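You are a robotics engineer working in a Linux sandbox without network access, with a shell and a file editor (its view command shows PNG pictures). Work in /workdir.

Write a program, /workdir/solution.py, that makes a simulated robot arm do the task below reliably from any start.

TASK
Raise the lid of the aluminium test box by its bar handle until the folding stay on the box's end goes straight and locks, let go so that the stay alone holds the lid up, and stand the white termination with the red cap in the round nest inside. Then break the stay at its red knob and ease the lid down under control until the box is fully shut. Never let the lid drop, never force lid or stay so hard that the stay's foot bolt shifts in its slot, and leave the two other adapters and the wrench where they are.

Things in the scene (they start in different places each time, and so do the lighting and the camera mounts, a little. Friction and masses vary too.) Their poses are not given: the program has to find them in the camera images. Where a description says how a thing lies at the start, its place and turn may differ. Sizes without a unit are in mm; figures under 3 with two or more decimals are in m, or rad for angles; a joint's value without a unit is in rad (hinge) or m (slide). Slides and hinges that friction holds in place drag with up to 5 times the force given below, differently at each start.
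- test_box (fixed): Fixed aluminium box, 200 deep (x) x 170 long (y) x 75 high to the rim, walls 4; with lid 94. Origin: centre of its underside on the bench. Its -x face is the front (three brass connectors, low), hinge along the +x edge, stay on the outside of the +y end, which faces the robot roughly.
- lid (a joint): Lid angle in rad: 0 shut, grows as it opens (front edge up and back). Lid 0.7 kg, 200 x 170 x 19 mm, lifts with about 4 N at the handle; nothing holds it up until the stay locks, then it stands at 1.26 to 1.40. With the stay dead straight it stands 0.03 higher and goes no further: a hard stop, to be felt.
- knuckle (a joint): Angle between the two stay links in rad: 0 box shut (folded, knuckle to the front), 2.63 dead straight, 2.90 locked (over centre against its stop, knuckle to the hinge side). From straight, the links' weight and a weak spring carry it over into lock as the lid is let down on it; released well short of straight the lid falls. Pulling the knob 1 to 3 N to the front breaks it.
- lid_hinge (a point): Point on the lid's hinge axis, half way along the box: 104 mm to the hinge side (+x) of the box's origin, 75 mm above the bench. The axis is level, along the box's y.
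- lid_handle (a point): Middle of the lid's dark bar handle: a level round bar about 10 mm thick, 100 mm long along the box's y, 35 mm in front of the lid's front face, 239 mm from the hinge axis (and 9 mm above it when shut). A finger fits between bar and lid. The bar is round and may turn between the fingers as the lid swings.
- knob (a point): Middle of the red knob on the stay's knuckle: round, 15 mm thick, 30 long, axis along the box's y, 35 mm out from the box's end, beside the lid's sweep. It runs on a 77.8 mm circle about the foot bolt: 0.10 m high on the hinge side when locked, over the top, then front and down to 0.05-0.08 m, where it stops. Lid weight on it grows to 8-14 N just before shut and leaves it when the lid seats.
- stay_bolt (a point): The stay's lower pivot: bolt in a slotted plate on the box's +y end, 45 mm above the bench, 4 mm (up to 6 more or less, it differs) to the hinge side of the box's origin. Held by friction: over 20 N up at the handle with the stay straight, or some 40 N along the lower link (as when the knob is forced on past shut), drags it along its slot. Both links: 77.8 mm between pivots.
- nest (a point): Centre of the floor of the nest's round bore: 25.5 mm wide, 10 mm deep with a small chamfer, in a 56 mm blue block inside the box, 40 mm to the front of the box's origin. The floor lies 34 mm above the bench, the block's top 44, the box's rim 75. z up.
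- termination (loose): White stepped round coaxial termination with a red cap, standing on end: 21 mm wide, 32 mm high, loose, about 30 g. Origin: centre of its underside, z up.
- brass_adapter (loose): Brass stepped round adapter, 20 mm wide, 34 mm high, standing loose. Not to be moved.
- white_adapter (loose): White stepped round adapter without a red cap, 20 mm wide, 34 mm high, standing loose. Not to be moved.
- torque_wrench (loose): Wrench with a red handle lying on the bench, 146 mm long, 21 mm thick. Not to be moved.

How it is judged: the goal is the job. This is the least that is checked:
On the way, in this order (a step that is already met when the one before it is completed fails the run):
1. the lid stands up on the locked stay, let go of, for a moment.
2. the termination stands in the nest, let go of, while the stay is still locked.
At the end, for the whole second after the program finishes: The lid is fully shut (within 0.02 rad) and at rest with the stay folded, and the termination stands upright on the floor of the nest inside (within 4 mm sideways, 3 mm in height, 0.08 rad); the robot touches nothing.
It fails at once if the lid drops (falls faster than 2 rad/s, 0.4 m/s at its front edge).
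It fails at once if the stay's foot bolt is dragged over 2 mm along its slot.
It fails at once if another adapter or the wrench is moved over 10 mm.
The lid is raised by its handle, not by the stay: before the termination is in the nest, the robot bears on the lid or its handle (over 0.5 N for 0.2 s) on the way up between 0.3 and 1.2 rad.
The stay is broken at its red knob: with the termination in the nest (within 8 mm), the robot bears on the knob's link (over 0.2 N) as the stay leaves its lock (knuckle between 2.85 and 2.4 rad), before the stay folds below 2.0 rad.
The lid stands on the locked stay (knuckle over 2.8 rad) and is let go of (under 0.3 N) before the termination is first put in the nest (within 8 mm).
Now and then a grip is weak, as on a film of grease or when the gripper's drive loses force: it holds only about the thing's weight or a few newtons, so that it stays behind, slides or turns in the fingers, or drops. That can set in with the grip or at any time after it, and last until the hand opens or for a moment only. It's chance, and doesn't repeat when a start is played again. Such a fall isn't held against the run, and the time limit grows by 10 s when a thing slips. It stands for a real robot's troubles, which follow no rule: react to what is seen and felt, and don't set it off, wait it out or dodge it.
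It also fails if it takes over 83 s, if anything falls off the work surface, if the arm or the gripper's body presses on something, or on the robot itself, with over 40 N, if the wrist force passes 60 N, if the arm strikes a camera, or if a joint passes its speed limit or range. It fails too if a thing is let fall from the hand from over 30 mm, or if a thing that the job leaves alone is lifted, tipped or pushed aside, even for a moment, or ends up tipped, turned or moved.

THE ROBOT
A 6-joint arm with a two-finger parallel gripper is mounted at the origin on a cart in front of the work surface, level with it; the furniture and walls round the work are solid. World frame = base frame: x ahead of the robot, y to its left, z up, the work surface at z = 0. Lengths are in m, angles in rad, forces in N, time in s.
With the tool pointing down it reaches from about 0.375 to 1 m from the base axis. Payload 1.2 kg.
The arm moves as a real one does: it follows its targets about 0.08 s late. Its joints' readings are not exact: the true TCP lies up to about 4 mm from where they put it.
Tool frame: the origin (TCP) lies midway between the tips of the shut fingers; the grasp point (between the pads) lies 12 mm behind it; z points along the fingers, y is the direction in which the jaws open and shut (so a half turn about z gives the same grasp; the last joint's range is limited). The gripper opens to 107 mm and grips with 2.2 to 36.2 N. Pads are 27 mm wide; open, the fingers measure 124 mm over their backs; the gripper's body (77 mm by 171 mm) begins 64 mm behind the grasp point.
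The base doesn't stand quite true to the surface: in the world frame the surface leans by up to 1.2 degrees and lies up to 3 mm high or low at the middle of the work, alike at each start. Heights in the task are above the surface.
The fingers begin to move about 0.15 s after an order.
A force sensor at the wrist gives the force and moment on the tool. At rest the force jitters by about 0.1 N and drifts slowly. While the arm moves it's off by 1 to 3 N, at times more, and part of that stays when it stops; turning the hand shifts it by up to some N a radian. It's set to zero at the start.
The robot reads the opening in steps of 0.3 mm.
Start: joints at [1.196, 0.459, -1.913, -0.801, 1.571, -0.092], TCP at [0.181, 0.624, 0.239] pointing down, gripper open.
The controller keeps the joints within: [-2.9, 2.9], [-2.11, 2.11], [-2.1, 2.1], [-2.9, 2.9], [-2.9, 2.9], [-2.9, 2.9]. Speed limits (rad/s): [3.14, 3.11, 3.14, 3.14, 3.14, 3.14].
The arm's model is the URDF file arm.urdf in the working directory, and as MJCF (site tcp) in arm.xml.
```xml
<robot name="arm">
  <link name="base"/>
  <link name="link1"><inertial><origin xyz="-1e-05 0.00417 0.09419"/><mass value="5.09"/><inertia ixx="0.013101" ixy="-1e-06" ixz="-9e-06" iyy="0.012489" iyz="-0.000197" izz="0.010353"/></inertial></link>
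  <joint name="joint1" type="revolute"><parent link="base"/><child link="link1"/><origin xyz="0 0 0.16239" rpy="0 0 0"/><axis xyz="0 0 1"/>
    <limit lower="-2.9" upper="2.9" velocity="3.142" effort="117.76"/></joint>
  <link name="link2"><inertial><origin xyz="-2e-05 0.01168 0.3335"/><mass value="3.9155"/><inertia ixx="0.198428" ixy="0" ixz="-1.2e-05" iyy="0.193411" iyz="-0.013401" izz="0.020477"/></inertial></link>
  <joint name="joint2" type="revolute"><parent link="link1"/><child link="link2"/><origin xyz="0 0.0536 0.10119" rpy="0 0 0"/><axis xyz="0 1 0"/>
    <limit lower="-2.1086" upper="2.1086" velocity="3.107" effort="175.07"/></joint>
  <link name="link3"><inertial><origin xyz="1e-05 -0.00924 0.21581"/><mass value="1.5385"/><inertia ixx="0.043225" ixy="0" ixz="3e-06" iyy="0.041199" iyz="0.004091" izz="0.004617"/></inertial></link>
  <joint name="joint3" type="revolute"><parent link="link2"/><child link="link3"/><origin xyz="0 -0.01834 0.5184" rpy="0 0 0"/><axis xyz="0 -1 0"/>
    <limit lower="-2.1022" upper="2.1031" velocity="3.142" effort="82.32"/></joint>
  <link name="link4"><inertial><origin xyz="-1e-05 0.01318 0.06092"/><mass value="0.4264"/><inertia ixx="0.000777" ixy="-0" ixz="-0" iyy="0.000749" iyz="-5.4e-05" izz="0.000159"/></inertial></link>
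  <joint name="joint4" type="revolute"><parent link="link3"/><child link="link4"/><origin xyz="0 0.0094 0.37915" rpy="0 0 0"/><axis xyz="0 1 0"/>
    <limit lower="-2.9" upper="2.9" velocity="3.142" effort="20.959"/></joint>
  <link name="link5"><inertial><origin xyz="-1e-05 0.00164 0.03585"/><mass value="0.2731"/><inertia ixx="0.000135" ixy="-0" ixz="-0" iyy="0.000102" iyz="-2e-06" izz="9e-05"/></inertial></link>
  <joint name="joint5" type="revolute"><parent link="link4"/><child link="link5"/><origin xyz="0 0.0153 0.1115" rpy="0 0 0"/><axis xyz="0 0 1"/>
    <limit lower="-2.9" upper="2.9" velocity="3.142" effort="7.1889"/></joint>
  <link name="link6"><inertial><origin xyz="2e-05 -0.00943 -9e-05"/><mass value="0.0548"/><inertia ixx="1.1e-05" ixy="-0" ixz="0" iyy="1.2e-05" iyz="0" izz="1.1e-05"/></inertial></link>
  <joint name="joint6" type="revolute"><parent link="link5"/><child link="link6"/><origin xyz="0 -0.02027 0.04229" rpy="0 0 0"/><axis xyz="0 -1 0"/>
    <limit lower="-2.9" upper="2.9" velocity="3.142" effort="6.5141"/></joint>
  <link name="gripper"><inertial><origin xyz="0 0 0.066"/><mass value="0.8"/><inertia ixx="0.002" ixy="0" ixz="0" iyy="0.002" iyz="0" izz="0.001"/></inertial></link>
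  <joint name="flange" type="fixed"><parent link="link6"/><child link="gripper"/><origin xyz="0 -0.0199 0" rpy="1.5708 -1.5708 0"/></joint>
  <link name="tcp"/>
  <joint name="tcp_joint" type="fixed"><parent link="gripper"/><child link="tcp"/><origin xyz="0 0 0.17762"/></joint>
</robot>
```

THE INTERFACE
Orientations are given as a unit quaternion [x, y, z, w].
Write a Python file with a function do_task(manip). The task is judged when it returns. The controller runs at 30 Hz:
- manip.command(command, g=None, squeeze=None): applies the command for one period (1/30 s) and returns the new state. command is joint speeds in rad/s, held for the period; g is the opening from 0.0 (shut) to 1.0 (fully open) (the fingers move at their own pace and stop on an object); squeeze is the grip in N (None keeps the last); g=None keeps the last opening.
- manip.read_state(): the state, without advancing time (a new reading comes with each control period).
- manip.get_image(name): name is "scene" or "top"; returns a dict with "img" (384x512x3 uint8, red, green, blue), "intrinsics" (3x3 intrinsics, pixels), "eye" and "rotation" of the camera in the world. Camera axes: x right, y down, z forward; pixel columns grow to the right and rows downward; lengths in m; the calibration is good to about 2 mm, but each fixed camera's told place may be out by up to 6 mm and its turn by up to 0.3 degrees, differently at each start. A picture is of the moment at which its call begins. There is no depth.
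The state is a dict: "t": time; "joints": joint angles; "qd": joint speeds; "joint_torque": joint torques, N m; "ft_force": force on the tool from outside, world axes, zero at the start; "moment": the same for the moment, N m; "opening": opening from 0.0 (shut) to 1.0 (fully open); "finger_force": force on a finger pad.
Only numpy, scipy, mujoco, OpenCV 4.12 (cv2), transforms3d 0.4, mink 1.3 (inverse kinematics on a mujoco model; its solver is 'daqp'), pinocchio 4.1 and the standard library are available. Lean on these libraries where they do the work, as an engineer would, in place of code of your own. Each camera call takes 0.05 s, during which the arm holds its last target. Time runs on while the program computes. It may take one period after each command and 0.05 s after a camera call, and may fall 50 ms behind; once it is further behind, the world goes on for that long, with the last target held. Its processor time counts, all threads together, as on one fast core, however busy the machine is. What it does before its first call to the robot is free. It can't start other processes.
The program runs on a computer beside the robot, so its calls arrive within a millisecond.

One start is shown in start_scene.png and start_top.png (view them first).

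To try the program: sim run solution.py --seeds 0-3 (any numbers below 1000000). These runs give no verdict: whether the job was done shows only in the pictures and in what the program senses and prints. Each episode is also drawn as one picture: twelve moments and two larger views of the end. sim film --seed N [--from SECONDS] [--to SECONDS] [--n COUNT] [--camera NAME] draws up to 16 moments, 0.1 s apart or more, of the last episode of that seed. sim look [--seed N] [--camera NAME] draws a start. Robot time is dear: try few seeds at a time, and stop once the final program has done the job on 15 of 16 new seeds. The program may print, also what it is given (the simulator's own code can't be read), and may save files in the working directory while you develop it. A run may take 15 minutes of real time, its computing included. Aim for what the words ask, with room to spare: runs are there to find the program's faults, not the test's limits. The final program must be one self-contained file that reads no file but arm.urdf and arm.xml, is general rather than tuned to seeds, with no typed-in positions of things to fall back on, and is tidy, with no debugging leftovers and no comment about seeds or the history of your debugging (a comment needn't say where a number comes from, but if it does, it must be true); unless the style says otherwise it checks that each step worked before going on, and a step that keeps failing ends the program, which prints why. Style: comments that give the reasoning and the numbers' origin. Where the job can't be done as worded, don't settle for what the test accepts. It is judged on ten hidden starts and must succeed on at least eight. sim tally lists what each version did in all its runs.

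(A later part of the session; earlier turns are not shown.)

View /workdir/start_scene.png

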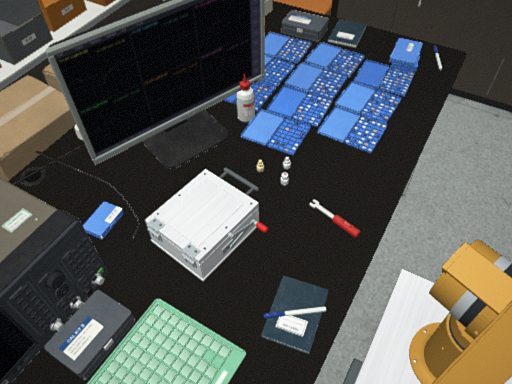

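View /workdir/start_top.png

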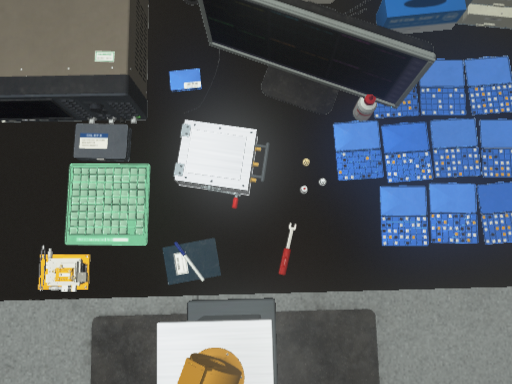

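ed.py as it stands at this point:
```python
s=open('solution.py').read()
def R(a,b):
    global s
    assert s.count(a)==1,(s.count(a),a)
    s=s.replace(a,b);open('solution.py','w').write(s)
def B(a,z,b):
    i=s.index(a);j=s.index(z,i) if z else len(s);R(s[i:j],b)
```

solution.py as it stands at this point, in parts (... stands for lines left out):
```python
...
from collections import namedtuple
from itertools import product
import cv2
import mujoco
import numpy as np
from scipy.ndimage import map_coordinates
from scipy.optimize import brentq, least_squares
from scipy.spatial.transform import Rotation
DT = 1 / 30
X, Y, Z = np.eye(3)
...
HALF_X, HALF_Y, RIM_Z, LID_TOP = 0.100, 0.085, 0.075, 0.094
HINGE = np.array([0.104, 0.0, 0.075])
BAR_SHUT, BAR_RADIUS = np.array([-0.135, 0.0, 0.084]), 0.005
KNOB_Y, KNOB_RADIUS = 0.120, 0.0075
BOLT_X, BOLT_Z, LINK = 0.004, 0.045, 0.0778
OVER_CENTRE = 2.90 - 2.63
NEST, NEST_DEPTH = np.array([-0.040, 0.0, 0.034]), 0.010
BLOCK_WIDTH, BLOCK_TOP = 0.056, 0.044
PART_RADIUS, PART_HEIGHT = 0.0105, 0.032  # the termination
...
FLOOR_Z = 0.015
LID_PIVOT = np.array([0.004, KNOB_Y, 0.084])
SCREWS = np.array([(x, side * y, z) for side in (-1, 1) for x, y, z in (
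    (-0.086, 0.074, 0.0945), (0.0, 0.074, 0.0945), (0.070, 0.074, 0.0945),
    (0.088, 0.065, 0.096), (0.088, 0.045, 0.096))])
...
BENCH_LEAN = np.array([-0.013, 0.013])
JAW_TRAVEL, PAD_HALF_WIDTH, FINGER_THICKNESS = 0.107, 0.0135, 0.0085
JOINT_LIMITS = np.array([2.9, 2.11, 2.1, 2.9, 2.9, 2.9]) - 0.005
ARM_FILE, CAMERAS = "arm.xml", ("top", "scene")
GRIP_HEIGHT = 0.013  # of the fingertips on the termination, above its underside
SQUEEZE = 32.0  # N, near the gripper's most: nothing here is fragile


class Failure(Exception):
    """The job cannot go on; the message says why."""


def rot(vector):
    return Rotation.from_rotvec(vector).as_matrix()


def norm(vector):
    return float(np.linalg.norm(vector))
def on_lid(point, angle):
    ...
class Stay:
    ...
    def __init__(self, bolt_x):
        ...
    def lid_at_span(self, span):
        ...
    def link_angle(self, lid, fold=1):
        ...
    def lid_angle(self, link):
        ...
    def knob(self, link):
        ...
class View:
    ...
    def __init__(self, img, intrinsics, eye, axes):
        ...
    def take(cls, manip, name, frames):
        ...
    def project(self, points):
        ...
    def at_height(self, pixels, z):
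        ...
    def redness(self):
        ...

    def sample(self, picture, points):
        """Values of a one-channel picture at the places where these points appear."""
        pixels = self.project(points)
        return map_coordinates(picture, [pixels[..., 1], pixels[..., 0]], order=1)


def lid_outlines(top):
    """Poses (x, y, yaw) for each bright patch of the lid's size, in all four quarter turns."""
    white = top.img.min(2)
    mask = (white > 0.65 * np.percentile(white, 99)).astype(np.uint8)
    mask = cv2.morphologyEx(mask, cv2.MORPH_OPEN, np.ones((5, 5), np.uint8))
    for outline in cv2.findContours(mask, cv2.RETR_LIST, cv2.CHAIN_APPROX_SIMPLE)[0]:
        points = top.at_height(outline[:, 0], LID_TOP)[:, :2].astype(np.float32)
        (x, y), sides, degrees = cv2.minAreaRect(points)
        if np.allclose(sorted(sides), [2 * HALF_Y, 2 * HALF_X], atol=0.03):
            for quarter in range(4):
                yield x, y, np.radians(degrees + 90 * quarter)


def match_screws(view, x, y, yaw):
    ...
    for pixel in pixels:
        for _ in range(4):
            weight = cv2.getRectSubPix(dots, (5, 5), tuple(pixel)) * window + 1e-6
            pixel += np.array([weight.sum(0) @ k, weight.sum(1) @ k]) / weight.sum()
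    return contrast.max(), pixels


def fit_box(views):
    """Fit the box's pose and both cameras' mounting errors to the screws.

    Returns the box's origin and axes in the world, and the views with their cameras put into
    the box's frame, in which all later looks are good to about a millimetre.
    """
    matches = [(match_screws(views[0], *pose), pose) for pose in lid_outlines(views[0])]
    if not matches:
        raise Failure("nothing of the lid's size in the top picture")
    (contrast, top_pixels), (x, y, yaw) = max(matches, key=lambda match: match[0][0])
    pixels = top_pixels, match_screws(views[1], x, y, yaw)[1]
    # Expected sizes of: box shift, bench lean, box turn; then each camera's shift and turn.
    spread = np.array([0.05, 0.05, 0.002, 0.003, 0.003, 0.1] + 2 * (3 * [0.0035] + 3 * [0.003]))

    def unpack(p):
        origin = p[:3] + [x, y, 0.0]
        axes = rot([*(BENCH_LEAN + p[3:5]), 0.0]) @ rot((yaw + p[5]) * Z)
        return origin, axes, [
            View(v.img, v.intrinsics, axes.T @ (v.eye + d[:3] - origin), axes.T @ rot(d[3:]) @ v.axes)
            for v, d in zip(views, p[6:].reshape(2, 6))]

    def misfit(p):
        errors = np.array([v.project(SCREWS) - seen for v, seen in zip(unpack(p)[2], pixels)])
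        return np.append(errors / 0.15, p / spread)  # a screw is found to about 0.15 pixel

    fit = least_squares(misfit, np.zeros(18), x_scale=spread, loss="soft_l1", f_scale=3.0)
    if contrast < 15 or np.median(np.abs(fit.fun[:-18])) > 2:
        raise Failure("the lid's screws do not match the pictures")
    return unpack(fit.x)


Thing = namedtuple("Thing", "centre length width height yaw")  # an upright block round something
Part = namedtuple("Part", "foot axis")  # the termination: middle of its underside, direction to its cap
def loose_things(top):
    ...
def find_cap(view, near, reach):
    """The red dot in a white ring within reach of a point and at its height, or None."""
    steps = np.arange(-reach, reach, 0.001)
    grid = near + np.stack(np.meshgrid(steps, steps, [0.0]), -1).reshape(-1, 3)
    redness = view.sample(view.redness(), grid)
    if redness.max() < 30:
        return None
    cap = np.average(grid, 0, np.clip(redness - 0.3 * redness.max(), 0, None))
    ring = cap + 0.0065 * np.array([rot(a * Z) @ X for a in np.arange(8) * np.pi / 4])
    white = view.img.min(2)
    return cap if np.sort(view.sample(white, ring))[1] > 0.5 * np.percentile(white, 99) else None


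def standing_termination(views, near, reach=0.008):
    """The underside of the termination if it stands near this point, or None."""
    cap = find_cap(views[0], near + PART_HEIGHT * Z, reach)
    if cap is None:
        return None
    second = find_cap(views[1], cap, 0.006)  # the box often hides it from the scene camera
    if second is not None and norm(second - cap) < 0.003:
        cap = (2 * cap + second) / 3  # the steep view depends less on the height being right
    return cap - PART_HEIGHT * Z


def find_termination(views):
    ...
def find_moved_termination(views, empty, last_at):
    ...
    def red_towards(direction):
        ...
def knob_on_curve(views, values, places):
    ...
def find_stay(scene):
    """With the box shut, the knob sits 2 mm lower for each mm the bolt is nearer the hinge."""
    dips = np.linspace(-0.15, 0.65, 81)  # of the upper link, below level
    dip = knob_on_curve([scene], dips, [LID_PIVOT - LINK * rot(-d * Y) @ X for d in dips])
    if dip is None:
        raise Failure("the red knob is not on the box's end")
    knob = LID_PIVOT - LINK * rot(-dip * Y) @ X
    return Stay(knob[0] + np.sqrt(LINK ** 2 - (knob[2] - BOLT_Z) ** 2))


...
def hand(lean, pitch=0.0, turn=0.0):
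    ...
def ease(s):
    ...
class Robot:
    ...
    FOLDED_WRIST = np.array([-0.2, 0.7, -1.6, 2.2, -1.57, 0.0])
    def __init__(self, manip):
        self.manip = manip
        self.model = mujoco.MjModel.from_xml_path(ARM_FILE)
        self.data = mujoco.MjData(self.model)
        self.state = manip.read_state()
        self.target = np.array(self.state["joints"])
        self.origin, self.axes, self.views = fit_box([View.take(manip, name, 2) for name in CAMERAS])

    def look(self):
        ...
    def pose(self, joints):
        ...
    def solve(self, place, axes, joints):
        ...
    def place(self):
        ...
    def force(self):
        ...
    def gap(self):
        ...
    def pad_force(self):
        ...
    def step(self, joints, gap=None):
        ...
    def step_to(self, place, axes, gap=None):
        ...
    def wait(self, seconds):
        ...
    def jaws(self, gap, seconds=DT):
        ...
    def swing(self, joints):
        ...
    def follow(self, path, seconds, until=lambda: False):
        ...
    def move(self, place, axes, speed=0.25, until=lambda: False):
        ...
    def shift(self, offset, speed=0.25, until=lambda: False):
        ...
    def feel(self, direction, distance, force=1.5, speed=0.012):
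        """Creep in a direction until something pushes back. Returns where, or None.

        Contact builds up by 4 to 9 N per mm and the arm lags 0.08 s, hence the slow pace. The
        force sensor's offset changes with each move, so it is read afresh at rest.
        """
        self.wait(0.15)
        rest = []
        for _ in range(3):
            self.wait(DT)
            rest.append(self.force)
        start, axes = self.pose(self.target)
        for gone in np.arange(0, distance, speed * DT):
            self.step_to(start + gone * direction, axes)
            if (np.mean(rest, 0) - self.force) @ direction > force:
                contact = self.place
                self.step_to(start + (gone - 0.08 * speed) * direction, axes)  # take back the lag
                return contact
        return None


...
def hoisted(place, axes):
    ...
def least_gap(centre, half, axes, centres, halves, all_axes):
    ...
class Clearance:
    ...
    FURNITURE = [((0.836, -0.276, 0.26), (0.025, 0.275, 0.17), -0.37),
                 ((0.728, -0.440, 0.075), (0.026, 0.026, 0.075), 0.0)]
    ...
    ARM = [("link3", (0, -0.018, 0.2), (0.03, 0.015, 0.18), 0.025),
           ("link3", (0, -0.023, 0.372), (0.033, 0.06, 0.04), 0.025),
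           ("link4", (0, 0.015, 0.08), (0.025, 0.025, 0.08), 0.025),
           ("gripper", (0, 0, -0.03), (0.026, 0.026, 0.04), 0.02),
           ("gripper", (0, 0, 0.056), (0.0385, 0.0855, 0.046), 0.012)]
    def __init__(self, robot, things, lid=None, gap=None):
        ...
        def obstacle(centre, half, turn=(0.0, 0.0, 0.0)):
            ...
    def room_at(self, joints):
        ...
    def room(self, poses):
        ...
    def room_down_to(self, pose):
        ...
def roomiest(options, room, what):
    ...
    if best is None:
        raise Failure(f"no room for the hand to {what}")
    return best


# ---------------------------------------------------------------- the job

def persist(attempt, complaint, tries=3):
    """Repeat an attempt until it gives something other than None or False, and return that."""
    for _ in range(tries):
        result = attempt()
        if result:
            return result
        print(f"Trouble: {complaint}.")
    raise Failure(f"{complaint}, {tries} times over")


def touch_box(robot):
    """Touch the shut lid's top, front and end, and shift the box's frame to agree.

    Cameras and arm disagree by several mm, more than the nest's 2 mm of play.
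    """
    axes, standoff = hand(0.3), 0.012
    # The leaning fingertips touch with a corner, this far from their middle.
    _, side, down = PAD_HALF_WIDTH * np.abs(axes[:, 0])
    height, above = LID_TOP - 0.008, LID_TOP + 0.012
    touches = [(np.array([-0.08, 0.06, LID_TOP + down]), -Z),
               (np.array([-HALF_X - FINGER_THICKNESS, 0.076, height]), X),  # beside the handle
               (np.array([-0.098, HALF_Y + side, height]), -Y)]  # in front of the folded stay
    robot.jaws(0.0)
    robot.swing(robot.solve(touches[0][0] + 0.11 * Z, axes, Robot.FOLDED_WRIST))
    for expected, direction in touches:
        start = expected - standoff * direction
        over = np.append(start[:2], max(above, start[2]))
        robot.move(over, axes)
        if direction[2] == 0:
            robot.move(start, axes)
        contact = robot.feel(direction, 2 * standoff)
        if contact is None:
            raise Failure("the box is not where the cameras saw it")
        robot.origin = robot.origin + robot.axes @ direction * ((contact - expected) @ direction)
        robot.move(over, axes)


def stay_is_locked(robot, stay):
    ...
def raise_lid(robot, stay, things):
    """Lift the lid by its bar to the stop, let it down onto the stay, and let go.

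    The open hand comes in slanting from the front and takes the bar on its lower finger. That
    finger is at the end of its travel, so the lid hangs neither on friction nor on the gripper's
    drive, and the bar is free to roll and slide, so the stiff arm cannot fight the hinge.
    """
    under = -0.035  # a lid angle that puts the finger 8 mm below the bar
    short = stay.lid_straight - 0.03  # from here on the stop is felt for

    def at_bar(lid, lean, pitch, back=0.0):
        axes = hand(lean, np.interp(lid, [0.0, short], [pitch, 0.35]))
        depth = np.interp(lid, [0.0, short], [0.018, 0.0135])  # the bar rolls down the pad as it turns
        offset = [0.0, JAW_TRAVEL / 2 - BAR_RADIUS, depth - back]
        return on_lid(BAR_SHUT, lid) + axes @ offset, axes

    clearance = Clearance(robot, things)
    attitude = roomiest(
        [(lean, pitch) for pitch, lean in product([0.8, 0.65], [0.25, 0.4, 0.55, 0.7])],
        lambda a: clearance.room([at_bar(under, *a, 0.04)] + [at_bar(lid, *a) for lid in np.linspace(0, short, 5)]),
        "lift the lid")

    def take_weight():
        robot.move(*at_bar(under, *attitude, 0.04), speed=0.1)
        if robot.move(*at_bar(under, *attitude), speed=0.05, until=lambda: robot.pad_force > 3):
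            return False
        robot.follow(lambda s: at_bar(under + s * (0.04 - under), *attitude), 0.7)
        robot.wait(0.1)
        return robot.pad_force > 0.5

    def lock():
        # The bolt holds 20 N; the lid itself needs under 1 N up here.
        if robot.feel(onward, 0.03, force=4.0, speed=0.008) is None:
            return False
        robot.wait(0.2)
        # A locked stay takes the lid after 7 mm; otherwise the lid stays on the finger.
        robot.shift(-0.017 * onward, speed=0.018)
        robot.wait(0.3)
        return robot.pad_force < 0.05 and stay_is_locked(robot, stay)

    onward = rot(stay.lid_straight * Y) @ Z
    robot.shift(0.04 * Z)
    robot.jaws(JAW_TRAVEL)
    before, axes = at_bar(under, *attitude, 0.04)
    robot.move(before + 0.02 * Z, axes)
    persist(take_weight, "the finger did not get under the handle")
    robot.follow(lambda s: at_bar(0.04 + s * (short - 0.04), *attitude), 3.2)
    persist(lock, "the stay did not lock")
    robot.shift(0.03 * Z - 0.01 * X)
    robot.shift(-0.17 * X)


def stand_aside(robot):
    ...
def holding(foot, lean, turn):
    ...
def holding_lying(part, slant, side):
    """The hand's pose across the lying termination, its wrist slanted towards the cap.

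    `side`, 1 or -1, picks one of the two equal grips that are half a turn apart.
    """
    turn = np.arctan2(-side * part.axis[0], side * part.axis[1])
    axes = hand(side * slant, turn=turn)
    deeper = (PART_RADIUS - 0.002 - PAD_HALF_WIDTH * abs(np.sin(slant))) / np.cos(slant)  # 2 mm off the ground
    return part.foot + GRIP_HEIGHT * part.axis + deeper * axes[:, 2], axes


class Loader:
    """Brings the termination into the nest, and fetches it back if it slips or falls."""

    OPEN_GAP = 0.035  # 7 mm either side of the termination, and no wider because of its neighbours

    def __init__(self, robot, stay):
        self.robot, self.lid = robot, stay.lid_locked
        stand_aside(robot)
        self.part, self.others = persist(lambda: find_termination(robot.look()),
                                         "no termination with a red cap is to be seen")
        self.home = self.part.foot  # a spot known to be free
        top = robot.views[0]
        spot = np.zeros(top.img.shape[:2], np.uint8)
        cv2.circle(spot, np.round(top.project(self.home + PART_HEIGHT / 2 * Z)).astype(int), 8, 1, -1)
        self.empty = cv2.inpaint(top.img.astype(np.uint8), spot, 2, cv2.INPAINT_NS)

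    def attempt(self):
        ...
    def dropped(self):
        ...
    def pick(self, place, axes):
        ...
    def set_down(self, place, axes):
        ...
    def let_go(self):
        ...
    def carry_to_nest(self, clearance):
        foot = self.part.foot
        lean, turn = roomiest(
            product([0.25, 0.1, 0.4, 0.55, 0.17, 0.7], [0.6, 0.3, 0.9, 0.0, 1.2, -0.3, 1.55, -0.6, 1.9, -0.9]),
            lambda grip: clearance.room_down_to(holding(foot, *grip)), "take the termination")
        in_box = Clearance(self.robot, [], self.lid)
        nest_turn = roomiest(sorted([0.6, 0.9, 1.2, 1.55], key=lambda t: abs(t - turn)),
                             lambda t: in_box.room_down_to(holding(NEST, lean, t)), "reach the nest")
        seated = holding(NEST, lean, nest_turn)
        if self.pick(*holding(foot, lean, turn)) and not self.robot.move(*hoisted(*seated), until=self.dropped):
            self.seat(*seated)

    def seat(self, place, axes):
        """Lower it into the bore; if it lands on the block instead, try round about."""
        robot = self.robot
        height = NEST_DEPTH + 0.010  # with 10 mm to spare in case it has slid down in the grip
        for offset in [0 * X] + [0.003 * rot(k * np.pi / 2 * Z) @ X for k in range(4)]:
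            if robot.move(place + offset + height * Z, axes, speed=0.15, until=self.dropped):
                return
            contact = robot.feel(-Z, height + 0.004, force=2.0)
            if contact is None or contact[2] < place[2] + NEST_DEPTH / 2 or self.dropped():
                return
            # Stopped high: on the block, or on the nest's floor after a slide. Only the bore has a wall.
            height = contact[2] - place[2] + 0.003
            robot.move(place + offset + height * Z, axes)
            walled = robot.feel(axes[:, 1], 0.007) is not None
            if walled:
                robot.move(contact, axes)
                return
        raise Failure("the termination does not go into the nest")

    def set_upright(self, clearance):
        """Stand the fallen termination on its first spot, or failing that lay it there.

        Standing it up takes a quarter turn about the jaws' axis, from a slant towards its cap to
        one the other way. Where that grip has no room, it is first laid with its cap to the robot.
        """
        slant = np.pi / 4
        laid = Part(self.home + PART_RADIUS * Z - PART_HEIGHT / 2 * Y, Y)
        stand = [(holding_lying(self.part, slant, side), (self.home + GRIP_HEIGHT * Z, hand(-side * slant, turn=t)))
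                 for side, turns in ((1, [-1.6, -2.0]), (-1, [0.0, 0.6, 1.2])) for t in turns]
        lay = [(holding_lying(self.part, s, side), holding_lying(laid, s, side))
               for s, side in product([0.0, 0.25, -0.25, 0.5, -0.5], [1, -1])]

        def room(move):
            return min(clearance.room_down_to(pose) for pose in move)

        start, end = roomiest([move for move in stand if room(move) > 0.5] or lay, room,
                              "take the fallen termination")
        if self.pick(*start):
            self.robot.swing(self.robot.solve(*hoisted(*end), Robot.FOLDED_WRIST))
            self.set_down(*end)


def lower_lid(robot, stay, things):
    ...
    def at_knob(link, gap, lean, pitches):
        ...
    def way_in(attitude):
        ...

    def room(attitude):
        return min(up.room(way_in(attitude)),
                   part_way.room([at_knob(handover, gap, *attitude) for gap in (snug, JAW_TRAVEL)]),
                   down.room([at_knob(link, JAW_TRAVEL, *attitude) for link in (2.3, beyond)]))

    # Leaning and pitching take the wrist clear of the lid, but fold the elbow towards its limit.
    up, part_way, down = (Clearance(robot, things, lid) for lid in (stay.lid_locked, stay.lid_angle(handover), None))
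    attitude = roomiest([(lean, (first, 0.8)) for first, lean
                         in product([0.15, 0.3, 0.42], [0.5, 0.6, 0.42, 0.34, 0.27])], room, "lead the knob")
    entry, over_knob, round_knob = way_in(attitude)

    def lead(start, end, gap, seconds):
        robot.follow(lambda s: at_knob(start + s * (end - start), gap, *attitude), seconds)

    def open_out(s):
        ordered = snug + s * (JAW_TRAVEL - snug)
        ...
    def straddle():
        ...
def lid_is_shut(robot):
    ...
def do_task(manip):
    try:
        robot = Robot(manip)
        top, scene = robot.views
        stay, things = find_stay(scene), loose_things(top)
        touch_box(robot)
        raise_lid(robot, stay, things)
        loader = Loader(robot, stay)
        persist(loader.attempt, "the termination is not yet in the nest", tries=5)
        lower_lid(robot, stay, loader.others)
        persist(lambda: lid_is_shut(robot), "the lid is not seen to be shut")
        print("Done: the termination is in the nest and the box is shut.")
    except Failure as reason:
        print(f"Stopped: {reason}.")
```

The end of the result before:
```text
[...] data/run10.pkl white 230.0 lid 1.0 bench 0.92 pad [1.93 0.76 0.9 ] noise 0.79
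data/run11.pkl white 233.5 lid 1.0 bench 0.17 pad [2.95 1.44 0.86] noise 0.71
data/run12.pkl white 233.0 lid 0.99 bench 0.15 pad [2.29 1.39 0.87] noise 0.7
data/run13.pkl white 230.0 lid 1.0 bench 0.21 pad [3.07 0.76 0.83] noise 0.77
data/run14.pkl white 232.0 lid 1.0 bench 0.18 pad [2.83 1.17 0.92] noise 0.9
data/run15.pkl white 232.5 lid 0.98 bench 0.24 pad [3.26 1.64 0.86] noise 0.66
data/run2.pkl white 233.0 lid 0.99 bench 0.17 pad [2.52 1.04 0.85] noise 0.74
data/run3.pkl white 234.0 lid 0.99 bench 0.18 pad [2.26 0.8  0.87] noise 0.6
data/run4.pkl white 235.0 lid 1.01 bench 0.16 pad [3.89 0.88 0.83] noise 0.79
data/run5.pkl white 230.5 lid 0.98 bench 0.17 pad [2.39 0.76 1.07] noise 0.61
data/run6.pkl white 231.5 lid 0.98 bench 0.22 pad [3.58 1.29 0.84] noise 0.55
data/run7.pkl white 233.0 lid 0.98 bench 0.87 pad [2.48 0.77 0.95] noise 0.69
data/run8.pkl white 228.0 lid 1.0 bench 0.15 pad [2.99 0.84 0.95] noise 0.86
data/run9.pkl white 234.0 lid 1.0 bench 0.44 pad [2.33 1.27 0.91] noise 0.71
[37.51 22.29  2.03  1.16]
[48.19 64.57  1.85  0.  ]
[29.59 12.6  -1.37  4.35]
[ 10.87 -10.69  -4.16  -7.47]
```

```bash
cd /workdir; python - <<'E'
from ed import *
R("def lid_outlines(top):","def lid_outlines(top, level):")
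R("(white > 0.65 * np","(white > level * np")
R("def fit_box(views):","def fit_box(views, level):")
R('''    Returns the box's origin and axes in the world, and the views with their cameras put into
    the box's frame, in which all later looks are good to about a millimetre.
''','''    `level` is the share of full white above which the lid is sought. Returns the box's origin and
    axes in the world, and the views with their cameras put into the box's frame, in which all
    later looks are good to about a millimetre; or None if nothing fits.
''')
R("lid_outlines(views[0])]","lid_outlines(views[0], level)]")
R('''        raise Failure("nothing of the lid's size in the top picture")''',"        return None")
R('''        raise Failure("the lid's screws do not match the pictures")''',"        return None")
R('''        self.origin, self.axes, self.views = fit_box([View.take(manip, name, 2) for name in CAMERAS])
''','''        levels = iter([0.7, 0.85, 0.55])  # another level helps if the lid merges with a pale neighbour
        self.origin, self.axes, self.views = persist(
            lambda: fit_box([View.take(manip, name, 2) for name in CAMERAS], next(levels)),
            "the box is not to be seen")
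''')
i=__import__('ed').s; a=i.index('def persist');b=i.index('def touch_box');P=i[a:b]
R(P,'');R("def rot(vector):",P+"def rot(vector):")
R('''        raise Failure("the red knob is not on the box's end")''',"        return None")
R('''    """With the box shut, the knob sits 2 mm lower for each mm the bolt is nearer the hinge."""''',
'''    """The stay, from the shut box's knob: 2 mm lower for each mm the bolt is nearer the hinge."""''')
B("    def __init__(self, robot, stay):","        spot = np.zeros",'''    def __init__(self, robot, stay, part, others):
        self.robot, self.lid, self.part, self.others = robot, stay.lid_locked, part, others
        self.home = part.foot  # a spot known to be free
        # A picture of the open box with the termination painted out, to find it by after a fall.
        stand_aside(robot)
        top = robot.look()[0]
''')
B("        top, scene = robot.views","        persist(lambda: lid_is_shut",'''        stay = persist(lambda: find_stay(robot.look()[1]), "the red knob is not to be seen")
        things = loose_things(robot.views[0])
        part, others = persist(lambda: find_termination(robot.look()), "the termination is not to be seen")
        touch_box(robot)
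        raise_lid(robot, stay, things)
        loader = Loader(robot, stay, part, others)
        persist(loader.attempt, "the termination is not in the nest", tries=5)
        lower_lid(robot, stay, others)
''')
R("@ direction > force:","@ direction > force and self.pad_force > 0.2:")
R("so it is read afresh at rest.","so it is read afresh at rest, and the pads\n        have to feel something too.")
R('''        lambda a: clearance.room([at_bar(under, *a, 0.04)] + [at_bar(lid, *a) for lid in np.linspace(0, short, 5)]),''',
'''        lambda a: clearance.room([at_bar(under, *a, 0.04)]
                                 + [at_bar(lid, *a) for lid in np.linspace(0, short, 5)]),''')
R('''    onward = rot(stay.lid_straight * Y) @ Z
''','')
R('''the stop is felt for
''','''the stop is felt for
    onward = rot(stay.lid_straight * Y) @ Z  # the way the bar moves at the stop
''')
R('''    up, part_way, down = (Clearance(robot, things, lid) for lid in (stay.lid_locked, stay.lid_angle(handover), None))
    attitude = roomiest([(lean, (first, 0.8)) for first, lean
                         in product([0.15, 0.3, 0.42], [0.5, 0.6, 0.42, 0.34, 0.27])], room, "lead the knob")''',
'''    up, part_way, down = (Clearance(robot, things, lid)
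                          for lid in (stay.lid_locked, stay.lid_angle(handover), None))
    options = product([0.15, 0.3, 0.42], [0.5, 0.6, 0.42, 0.34, 0.27])
    attitude = roomiest([(lean, (first, 0.8)) for first, lean in options], room, "lead the knob")''')
R('''            walled = robot.feel(axes[:, 1], 0.007) is not None
            if walled:
''','''            if robot.feel(axes[:, 1], 0.007) is not None:
''')
R('''        if self.pick(*holding(foot, lean, turn)) and not self.robot.move(*hoisted(*seated), until=self.dropped):
''','''        if (self.pick(*holding(foot, lean, turn))
                and not self.robot.move(*hoisted(*seated), until=self.dropped)):
''')
R('''    deeper = (PART_RADIUS - 0.002 - PAD_HALF_WIDTH * abs(np.sin(slant))) / np.cos(slant)  # 2 mm off the ground
''','''    # The fingers go past its axis until their low corner is 2 mm off the ground.
    deeper = (PART_RADIUS - 0.002 - PAD_HALF_WIDTH * abs(np.sin(slant))) / np.cos(slant)
''')
R('''slant, side), (self.home + GRIP''','''slant, side),
                  (self.home + GRIP''')
E
python - <<'E'
from solution import *
for b in (-.003,.004,.010):
    s=Stay(b);n=s.link_shut-.008/LINK
    for a,z,T in((s.link_straight+.01,1.7,2.3),(1.7,n,3.6),(n,s.link_shut+.006/LINK,2)):
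        l=[s.lid_angle(min(a+ease(u)*(z-a),s.link_shut-1e-9)) for u in np.linspace(0,1,101)];print(round(-np.diff(l).min()*100/T,2),end=' ')
    print()
E
awk 'length>110' solution.py; cat solution.py | sed -n 1,125p; grep -n "def touch_box" -A 28 solution.py
```

```text
0.27 0.34 0.26 
0.27 0.37 0.13 
0.27 0.38 0.1 
            product([0.25, 0.1, 0.4, 0.55, 0.17, 0.7], [0.6, 0.3, 0.9, 0.0, 1.2, -0.3, 1.55, -0.6, 1.9, -0.9]),
"""Open the test box onto its stay, stand the termination in the nest, and shut the box again."""
from collections import namedtuple
from itertools import product

import cv2
import mujoco
import numpy as np
from scipy.ndimage import map_coordinates
from scipy.optimize import brentq, least_squares
from scipy.spatial.transform import Rotation

DT = 1 / 30
X, Y, Z = np.eye(3)

# The box, in its own frame (x to the hinge, y to the stay, z up). From the task text.
HALF_X, HALF_Y, RIM_Z, LID_TOP = 0.100, 0.085, 0.075, 0.094
HINGE = np.array([0.104, 0.0, 0.075])
BAR_SHUT, BAR_RADIUS = np.array([-0.135, 0.0, 0.084]), 0.005
KNOB_Y, KNOB_RADIUS = 0.120, 0.0075
BOLT_X, BOLT_Z, LINK = 0.004, 0.045, 0.0778
OVER_CENTRE = 2.90 - 2.63
NEST, NEST_DEPTH = np.array([-0.040, 0.0, 0.034]), 0.010
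BLOCK_WIDTH, BLOCK_TOP = 0.056, 0.044
PART_RADIUS, PART_HEIGHT = 0.0105, 0.032  # the termination
# Measured in the pictures: the box's floor, the stay's pivot on the shut lid, the lid's screw heads.
FLOOR_Z = 0.015
LID_PIVOT = np.array([0.004, KNOB_Y, 0.084])
SCREWS = np.array([(x, side * y, z) for side in (-1, 1) for x, y, z in (
    (-0.086, 0.074, 0.0945), (0.0, 0.074, 0.0945), (0.070, 0.074, 0.0945),
    (0.088, 0.065, 0.096), (0.088, 0.045, 0.096))])
# The bench's lean about world x and y is the same at each start; measured with the box fit.
BENCH_LEAN = np.array([-0.013, 0.013])

JAW_TRAVEL, PAD_HALF_WIDTH, FINGER_THICKNESS = 0.107, 0.0135, 0.0085
JOINT_LIMITS = np.array([2.9, 2.11, 2.1, 2.9, 2.9, 2.9]) - 0.005
ARM_FILE, CAMERAS = "arm.xml", ("top", "scene")
GRIP_HEIGHT = 0.013  # of the fingertips on the termination, above its underside
SQUEEZE = 32.0  # N, near the gripper's most: nothing here is fragile


class Failure(Exception):
    """The job cannot go on; the message says why."""


def persist(attempt, complaint, tries=3):
    """Repeat an attempt until it gives something other than None or False, and return that."""
    for _ in range(tries):
        result = attempt()
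        if result:
            return result
        print(f"Trouble: {complaint}.")
    raise Failure(f"{complaint}, {tries} times over")


def rot(vector):
    return Rotation.from_rotvec(vector).as_matrix()


def norm(vector):
    return float(np.linalg.norm(vector))


# ---------------------------------------------------------------- the lid and its stay

def on_lid(point, angle):
    """Where a point of the shut lid is when the lid is open by this angle."""
    return HINGE + rot(angle * Y) @ (point - HINGE)


class Stay:
    """The folding stay. Its one unknown is the place of the foot bolt along its slot.

    A link angle is that of the lower link, from the box's +x over the top to the front.
    """

    def __init__(self, bolt_x):
        self.bolt = np.array([bolt_x, KNOB_Y, BOLT_Z])
        self.lid_straight = self.lid_at_span(2 * LINK)
        self.lid_locked = self.lid_at_span(2 * LINK * np.cos(OVER_CENTRE / 2))
        self.link_locked = self.link_angle(self.lid_locked, fold=-1)
        self.link_straight = self.link_angle(self.lid_straight)
        self.link_shut = self.link_angle(0.0)

    def lid_at_span(self, span):
        return brentq(lambda lid: norm(on_lid(LID_PIVOT, lid) - self.bolt) - span, 0.5, 2.0)

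    def link_angle(self, lid, fold=1):
        chord = on_lid(LID_PIVOT, lid) - self.bolt
        return np.arctan2(chord[2], chord[0]) + fold * np.arccos(min(1.0, norm(chord) / (2 * LINK)))

    def lid_angle(self, link):
        return brentq(lambda lid: self.link_angle(lid) - link, 0.0, self.lid_straight)

    def knob(self, link):
        return self.bolt + LINK * np.array([np.cos(link), 0.0, np.sin(link)])


# ---------------------------------------------------------------- vision

class View:
    """A picture with its pinhole camera."""

    def __init__(self, img, intrinsics, eye, axes):
        self.img, self.intrinsics, self.eye, self.axes = img, intrinsics, eye, axes

    @classmethod
    def take(cls, manip, name, frames):
        shots = [manip.get_image(name) for _ in range(frames)]
        return cls(np.mean([shot["img"] for shot in shots], 0, dtype=np.float32),
                   np.array(shots[0]["intrinsics"]), np.array(shots[0]["eye"]),
                   Rotation.from_quat(shots[0]["rotation"]).as_matrix())

    def project(self, points):
        p = (np.asarray(points) - self.eye) @ self.axes @ self.intrinsics.T
        return p[..., :2] / p[..., 2:]

    def at_height(self, pixels, z):
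        """The points at height z that are seen at these pixels."""
        rays = np.insert(np.asarray(pixels, float), 2, 1.0, axis=-1)
        rays = rays @ np.linalg.inv(self.intrinsics).T @ self.axes.T
        return self.eye + rays * (z - self.eye[2]) / rays[..., 2:]

    def redness(self):
        """High for the knob and the cap; low for white, brass and the orange arm."""
        red, green, blue = cv2.split(self.img)
562:def touch_box(robot):
563-    """Touch the shut lid's top, front and end, and shift the box's frame to agree.
564-
565-    Cameras and arm disagree by several mm, more than the nest's 2 mm of play.
566-    """
567-    axes, standoff = hand(0.3), 0.012
568-    # The leaning fingertips touch with a corner, this far from their middle.
569-    _, side, down = PAD_HALF_WIDTH * np.abs(axes[:, 0])
570-    height, above = LID_TOP - 0.008, LID_TOP + 0.012
571-    touches = [(np.array([-0.08, 0.06, LID_TOP + down]), -Z),
572-               (np.array([-HALF_X - FINGER_THICKNESS, 0.076, height]), X),  # beside the handle
573-               (np.array([-0.098, HALF_Y + side, height]), -Y)]  # in front of the folded stay
574-    robot.jaws(0.0)
575-    robot.swing(robot.solve(touches[0][0] + 0.11 * Z, axes, Robot.FOLDED_WRIST))
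576-    for expected, direction in touches:
577-        start = expected - standoff * direction
578-        over = np.append(start[:2], max(above, start[2]))
579-        robot.move(over, axes)
580-        if direction[2] == 0:
581-            robot.move(start, axes)
582-        contact = robot.feel(direction, 2 * standoff)
583-        if contact is None:
584-            raise Failure("the box is not where the cameras saw it")
585-        robot.origin = robot.origin + robot.axes @ direction * ((contact - expected) @ direction)
586-        robot.move(over, axes)
587-
588-
589-def stay_is_locked(robot, stay):
590-    """Whether the knob is seen on the hinge side of straight."""
```

```bash
cd /workdir; python - <<'E'
from ed import *
R("BOLT_X, BOLT_Z, LINK = 0.004, 0.045, 0.0778","BOLT_Z, LINK = 0.045, 0.0778")
R("presses with about 2 N","presses with about 3 N")
R("0.17, 0.7], [0.6,","0.17, 0.7],\n                    [0.6,")
R('''        # The grip is failing: put it back down rather than carry it over the box like that.
        if not self.dropped():
            self.set_down(place, axes)
''','''        print("Trouble: the grip went weak.")
        if not self.dropped():
            self.set_down(place, axes)  # rather than risk a fall into the box, where fingers barely fit
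''')
E
sim run solution.py --seeds 100-107
```

```text
seed 100: ran (52.8 s)
  peaks (forces smoothed over 0.04 s; joint_speed as a share of its limit): {'wrist_N': 9.03, 'joint_speed': 0.51}
  printed:
    Done: the termination is in the nest and the box is shut.
seed 101: ran (52.57 s)
  peaks (forces smoothed over 0.04 s; joint_speed as a share of its limit): {'wrist_N': 13.05, 'joint_speed': 0.51}
  printed:
    Done: the termination is in the nest and the box is shut.
seed 102: ran (51.97 s, 0.07 s of it while the program computed)
  peaks (forces smoothed over 0.04 s; joint_speed as a share of its limit): {'wrist_N': 10.49, 'joint_speed': 0.51}
  printed:
    Done: the termination is in the nest and the box is shut.
seed 103: ran (52.87 s)
  peaks (forces smoothed over 0.04 s; joint_speed as a share of its limit): {'wrist_N': 9.23, 'joint_speed': 0.51}
  printed:
    Done: the termination is in the nest and the box is shut.
seed 104: ran (53.2 s)
  peaks (forces smoothed over 0.04 s; joint_speed as a share of its limit): {'wrist_N': 12.19, 'joint_speed': 0.51}
  printed:
    Done: the termination is in the nest and the box is shut.
seed 105: ran (59.63 s)
  peaks (forces smoothed over 0.04 s; joint_speed as a share of its limit): {'wrist_N': 12.09, 'joint_speed': 0.51}
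  printed:
    Trouble: the grip went weak.
    Trouble: the termination is not in the nest.
    Done: the termination is in the nest and the box is shut.
seed 106: ran (52.97 s)
  peaks (forces smoothed over 0.04 s; joint_speed as a share of its limit): {'wrist_N': 8.66, 'joint_speed': 0.51}
  printed:
    Done: the termination is in the nest and the box is shut.
seed 107: ran (53.17 s)
  peaks (forces smoothed over 0.04 s; joint_speed as a share of its limit): {'wrist_N': 12.06, 'joint_speed': 0.51}
  printed:
    Done: the termination is in the nest and the box is shut.
seed 100 drawn, picture: /workdir/pics/film_39_100.png
seed 101 drawn, picture: /workdir/pics/film_39_101.png
seed 102 drawn, picture: /workdir/pics/film_39_102.png
seed 103 drawn, picture: /workdir/pics/film_39_103.png
seed 104 drawn, picture: /workdir/pics/film_39_104.png
seed 105 drawn, picture: /workdir/pics/film_39_105.png
seed 106 drawn, picture: /workdir/pics/film_39_106.png
seed 107 drawn, picture: /workdir/pics/film_39_107.png
8 run
```

```bash
cd /workdir; sim run solution.py --seeds 108-115 | grep -v drawn; sim tally; p=$(sim film --seed 104 --from 39 --to 51 --n 16 --camera scene | grep -o '/workdir.*png'); cp $p pics/close.png
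python - <<'E'
import cv2,glob,numpy as np
T=[]
for s in range(100,116):
    im=cv2.imread(sorted(glob.glob(f'/workdir/pics/film_*_{s}.png'))[0])
    a=cv2.resize(im[510:630,50:210] if s!=105 else im[510:630,350:510],(240,180),interpolation=cv2.INTER_CUBIC);b=cv2.resize(im[790:1035,720:1047],(240,180));t=np.hstack([a,b]);cv2.putText(t,str(s),(3,15),0,.5,(0,255,255));T.append(t)
cv2.imwrite('/workdir/pics/all.png',np.vstack([np.hstack(T[i:i+4]) for i in range(0,16,4)]))
E
```

View /workdir/pics/close.png

View /workdir/pics/all.png

```text
seed 108: ran (53.87 s)
  peaks (forces smoothed over 0.04 s; joint_speed as a share of its limit): {'wrist_N': 14.18, 'joint_speed': 0.51}
  printed:
    Done: the termination is in the nest and the box is shut.
seed 109: ran (53.3 s)
  peaks (forces smoothed over 0.04 s; joint_speed as a share of its limit): {'wrist_N': 10.75, 'joint_speed': 0.51}
  printed:
    Done: the termination is in the nest and the box is shut.
seed 110: ran (53.17 s)
  peaks (forces smoothed over 0.04 s; joint_speed as a share of its limit): {'wrist_N': 14.51, 'joint_speed': 0.51}
  printed:
    Done: the termination is in the nest and the box is shut.
seed 111: ran (54.77 s)
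  peaks (forces smoothed over 0.04 s; joint_speed as a share of its limit): {'wrist_N': 9.77, 'joint_speed': 0.51}
  printed:
    Done: the termination is in the nest and the box is shut.
seed 112: ran (53.0 s)
  peaks (forces smoothed over 0.04 s; joint_speed as a share of its limit): {'wrist_N': 15.17, 'joint_speed': 0.51}
  printed:
    Done: the termination is in the nest and the box is shut.
seed 113: ran (52.73 s)
  peaks (forces smoothed over 0.04 s; joint_speed as a share of its limit): {'wrist_N': 13.21, 'joint_speed': 0.51}
  printed:
    Done: the termination is in the nest and the box is shut.
seed 114: ran (53.67 s)
  peaks (forces smoothed over 0.04 s; joint_speed as a share of its limit): {'wrist_N': 10.59, 'joint_speed': 0.51}
  printed:
    Done: the termination is in the nest and the box is shut.
seed 115: ran (53.63 s)
  peaks (forces smoothed over 0.04 s; joint_speed as a share of its limit): {'wrist_N': 16.85, 'joint_speed': 0.51}
  printed:
    Done: the termination is in the nest and the box is shut.
8 run
versions 1-1: 8 runs
version 2, e1.py: 1 runs, on seeds 2; peak wrist force 62 N, highest fall 0 mm, largest shift of a thing to be left alone 0 mm
version 3, e1.py: 1 runs, on seeds 2; peak wrist force 9 N, highest fall 0 mm, largest shift of a thing to be left alone 0 mm
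version 4, dev.py: 1 runs, on seeds 2; peak wrist force 13 N, highest fall 0 mm, largest shift of a thing to be left alone 0 mm
version 5, dev.py: 12 runs, on seeds 3-8,10-15; peak wrist force 19 N, highest fall 0 mm, largest shift of a thing to be left alone 0 mm
version 6, dev.py: 1 runs, on seeds 9; peak wrist force 27 N, highest fall 0 mm, largest shift of a thing to be left alone 0 mm
version 7, dev.py: 1 runs, on seeds 9; peak wrist force 10 N, highest fall 0 mm, largest shift of a thing to be left alone 0 mm
version 8, dev.py: 1 runs, on seeds 11; peak wrist force 14 N, highest fall 0 mm, largest shift of a thing to be left alone 0 mm
version 9, dev.py: 2 runs, on seeds 1,3; peak wrist force 7 N, highest fall 43 mm, largest shift of a thing to be left alone 0 mm
version 10, dev.py: 1 runs, on seeds 6; peak wrist force 9 N, highest fall 63 mm, largest shift of a thing to be left alone 0 mm
version 11, dev.py: 1 runs, on seeds 3; peak wrist force 9 N, highest fall 1 mm, largest shift of a thing to be left alone 0 mm
version 12, dev.py: 1 runs, on seeds 7; peak wrist force 15 N, highest fall 0 mm, largest shift of a thing to be left alone 0 mm
version 13, solution.py as it stands: 16 runs, on seeds 100-115; peak wrist force 17 N, highest fall 0 mm, largest shift of a thing to be left alone 0 mm
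```

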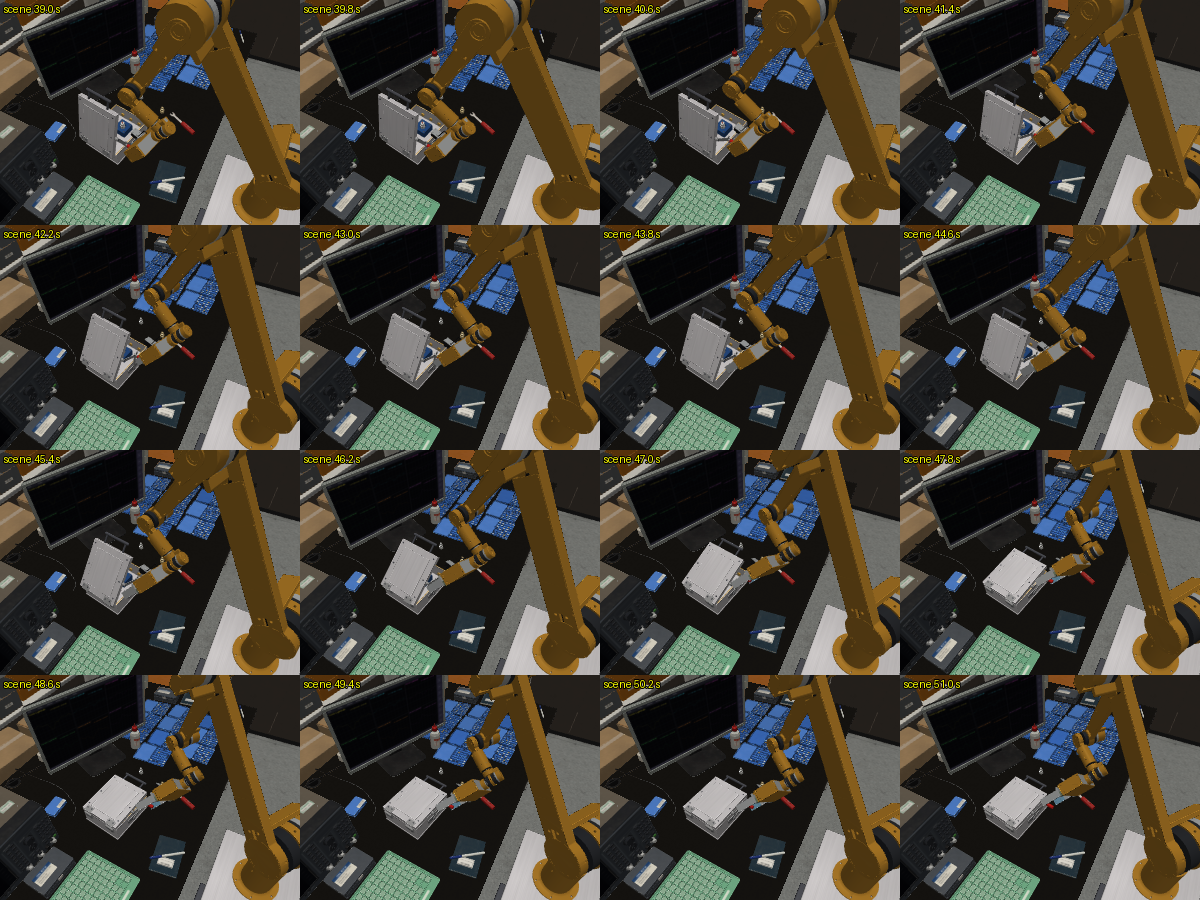

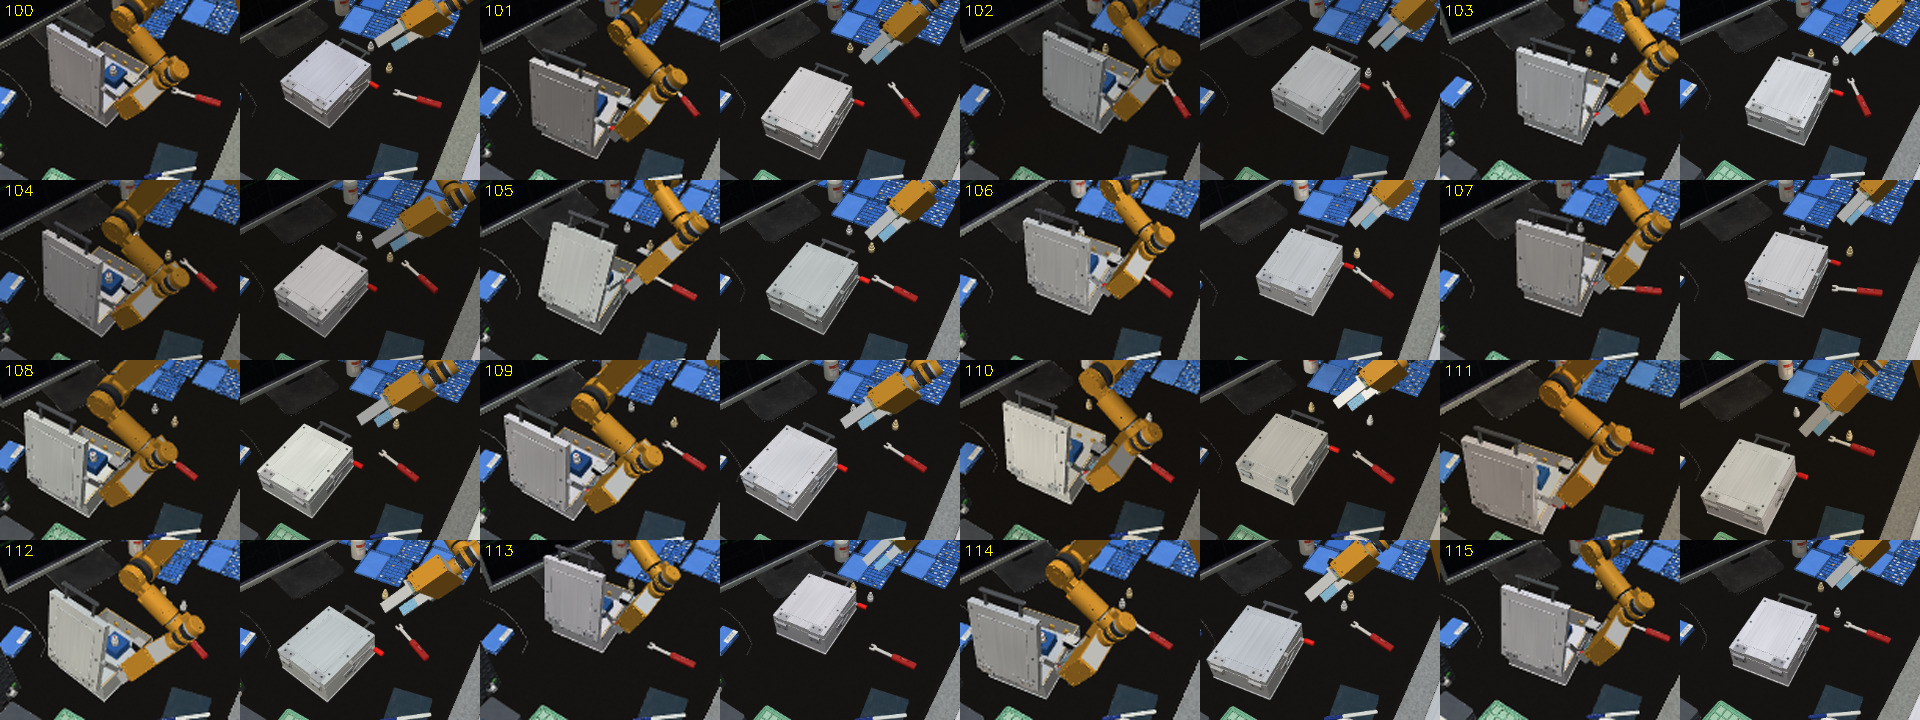

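```bash
cd /workdir; python - <<'E'
import pickle,numpy as np
for s in (3,6,7,9,11):
    L=pickle.load(open(f'data/run{s}.pkl','rb'))[0]
    pad=lambda k:np.array([2*l['finger_force'] for l in L if k in l['tag']])
    ld=pad('lead')
    print(s,'lift',pad('raise_lid/follow')[25:60].min().round(1),'stop',pad('/lock/').max().round(1),'break',ld[:28].max().round(1),'knob max',ld.max().round(1))
E
mkdir -p dev && mv *.py *.sh out.txt data dev/ && mv dev/solution.py . && rm -rf __pycache__; ls; sim tally | tail -1
```

```text
3 lift 3.0 stop 5.9 break 1.7 knob max 7.2
6 lift 2.4 stop 5.4 break 1.1 knob max 6.1
7 lift 2.6 stop 5.6 break 1.2 knob max 11.5
9 lift 2.7 stop 5.6 break 1.1 knob max 9.3
11 lift 3.0 stop 5.5 break 1.4 knob max 14.2
arm.urdf
arm.xml
dev
pics
solution.py
start_scene.png
start_top.png
version 13, solution.py as it stands: 16 runs, on seeds 100-115; peak wrist force 17 N, highest fall 0 mm, largest shift of a thing to be left alone 0 mm
```

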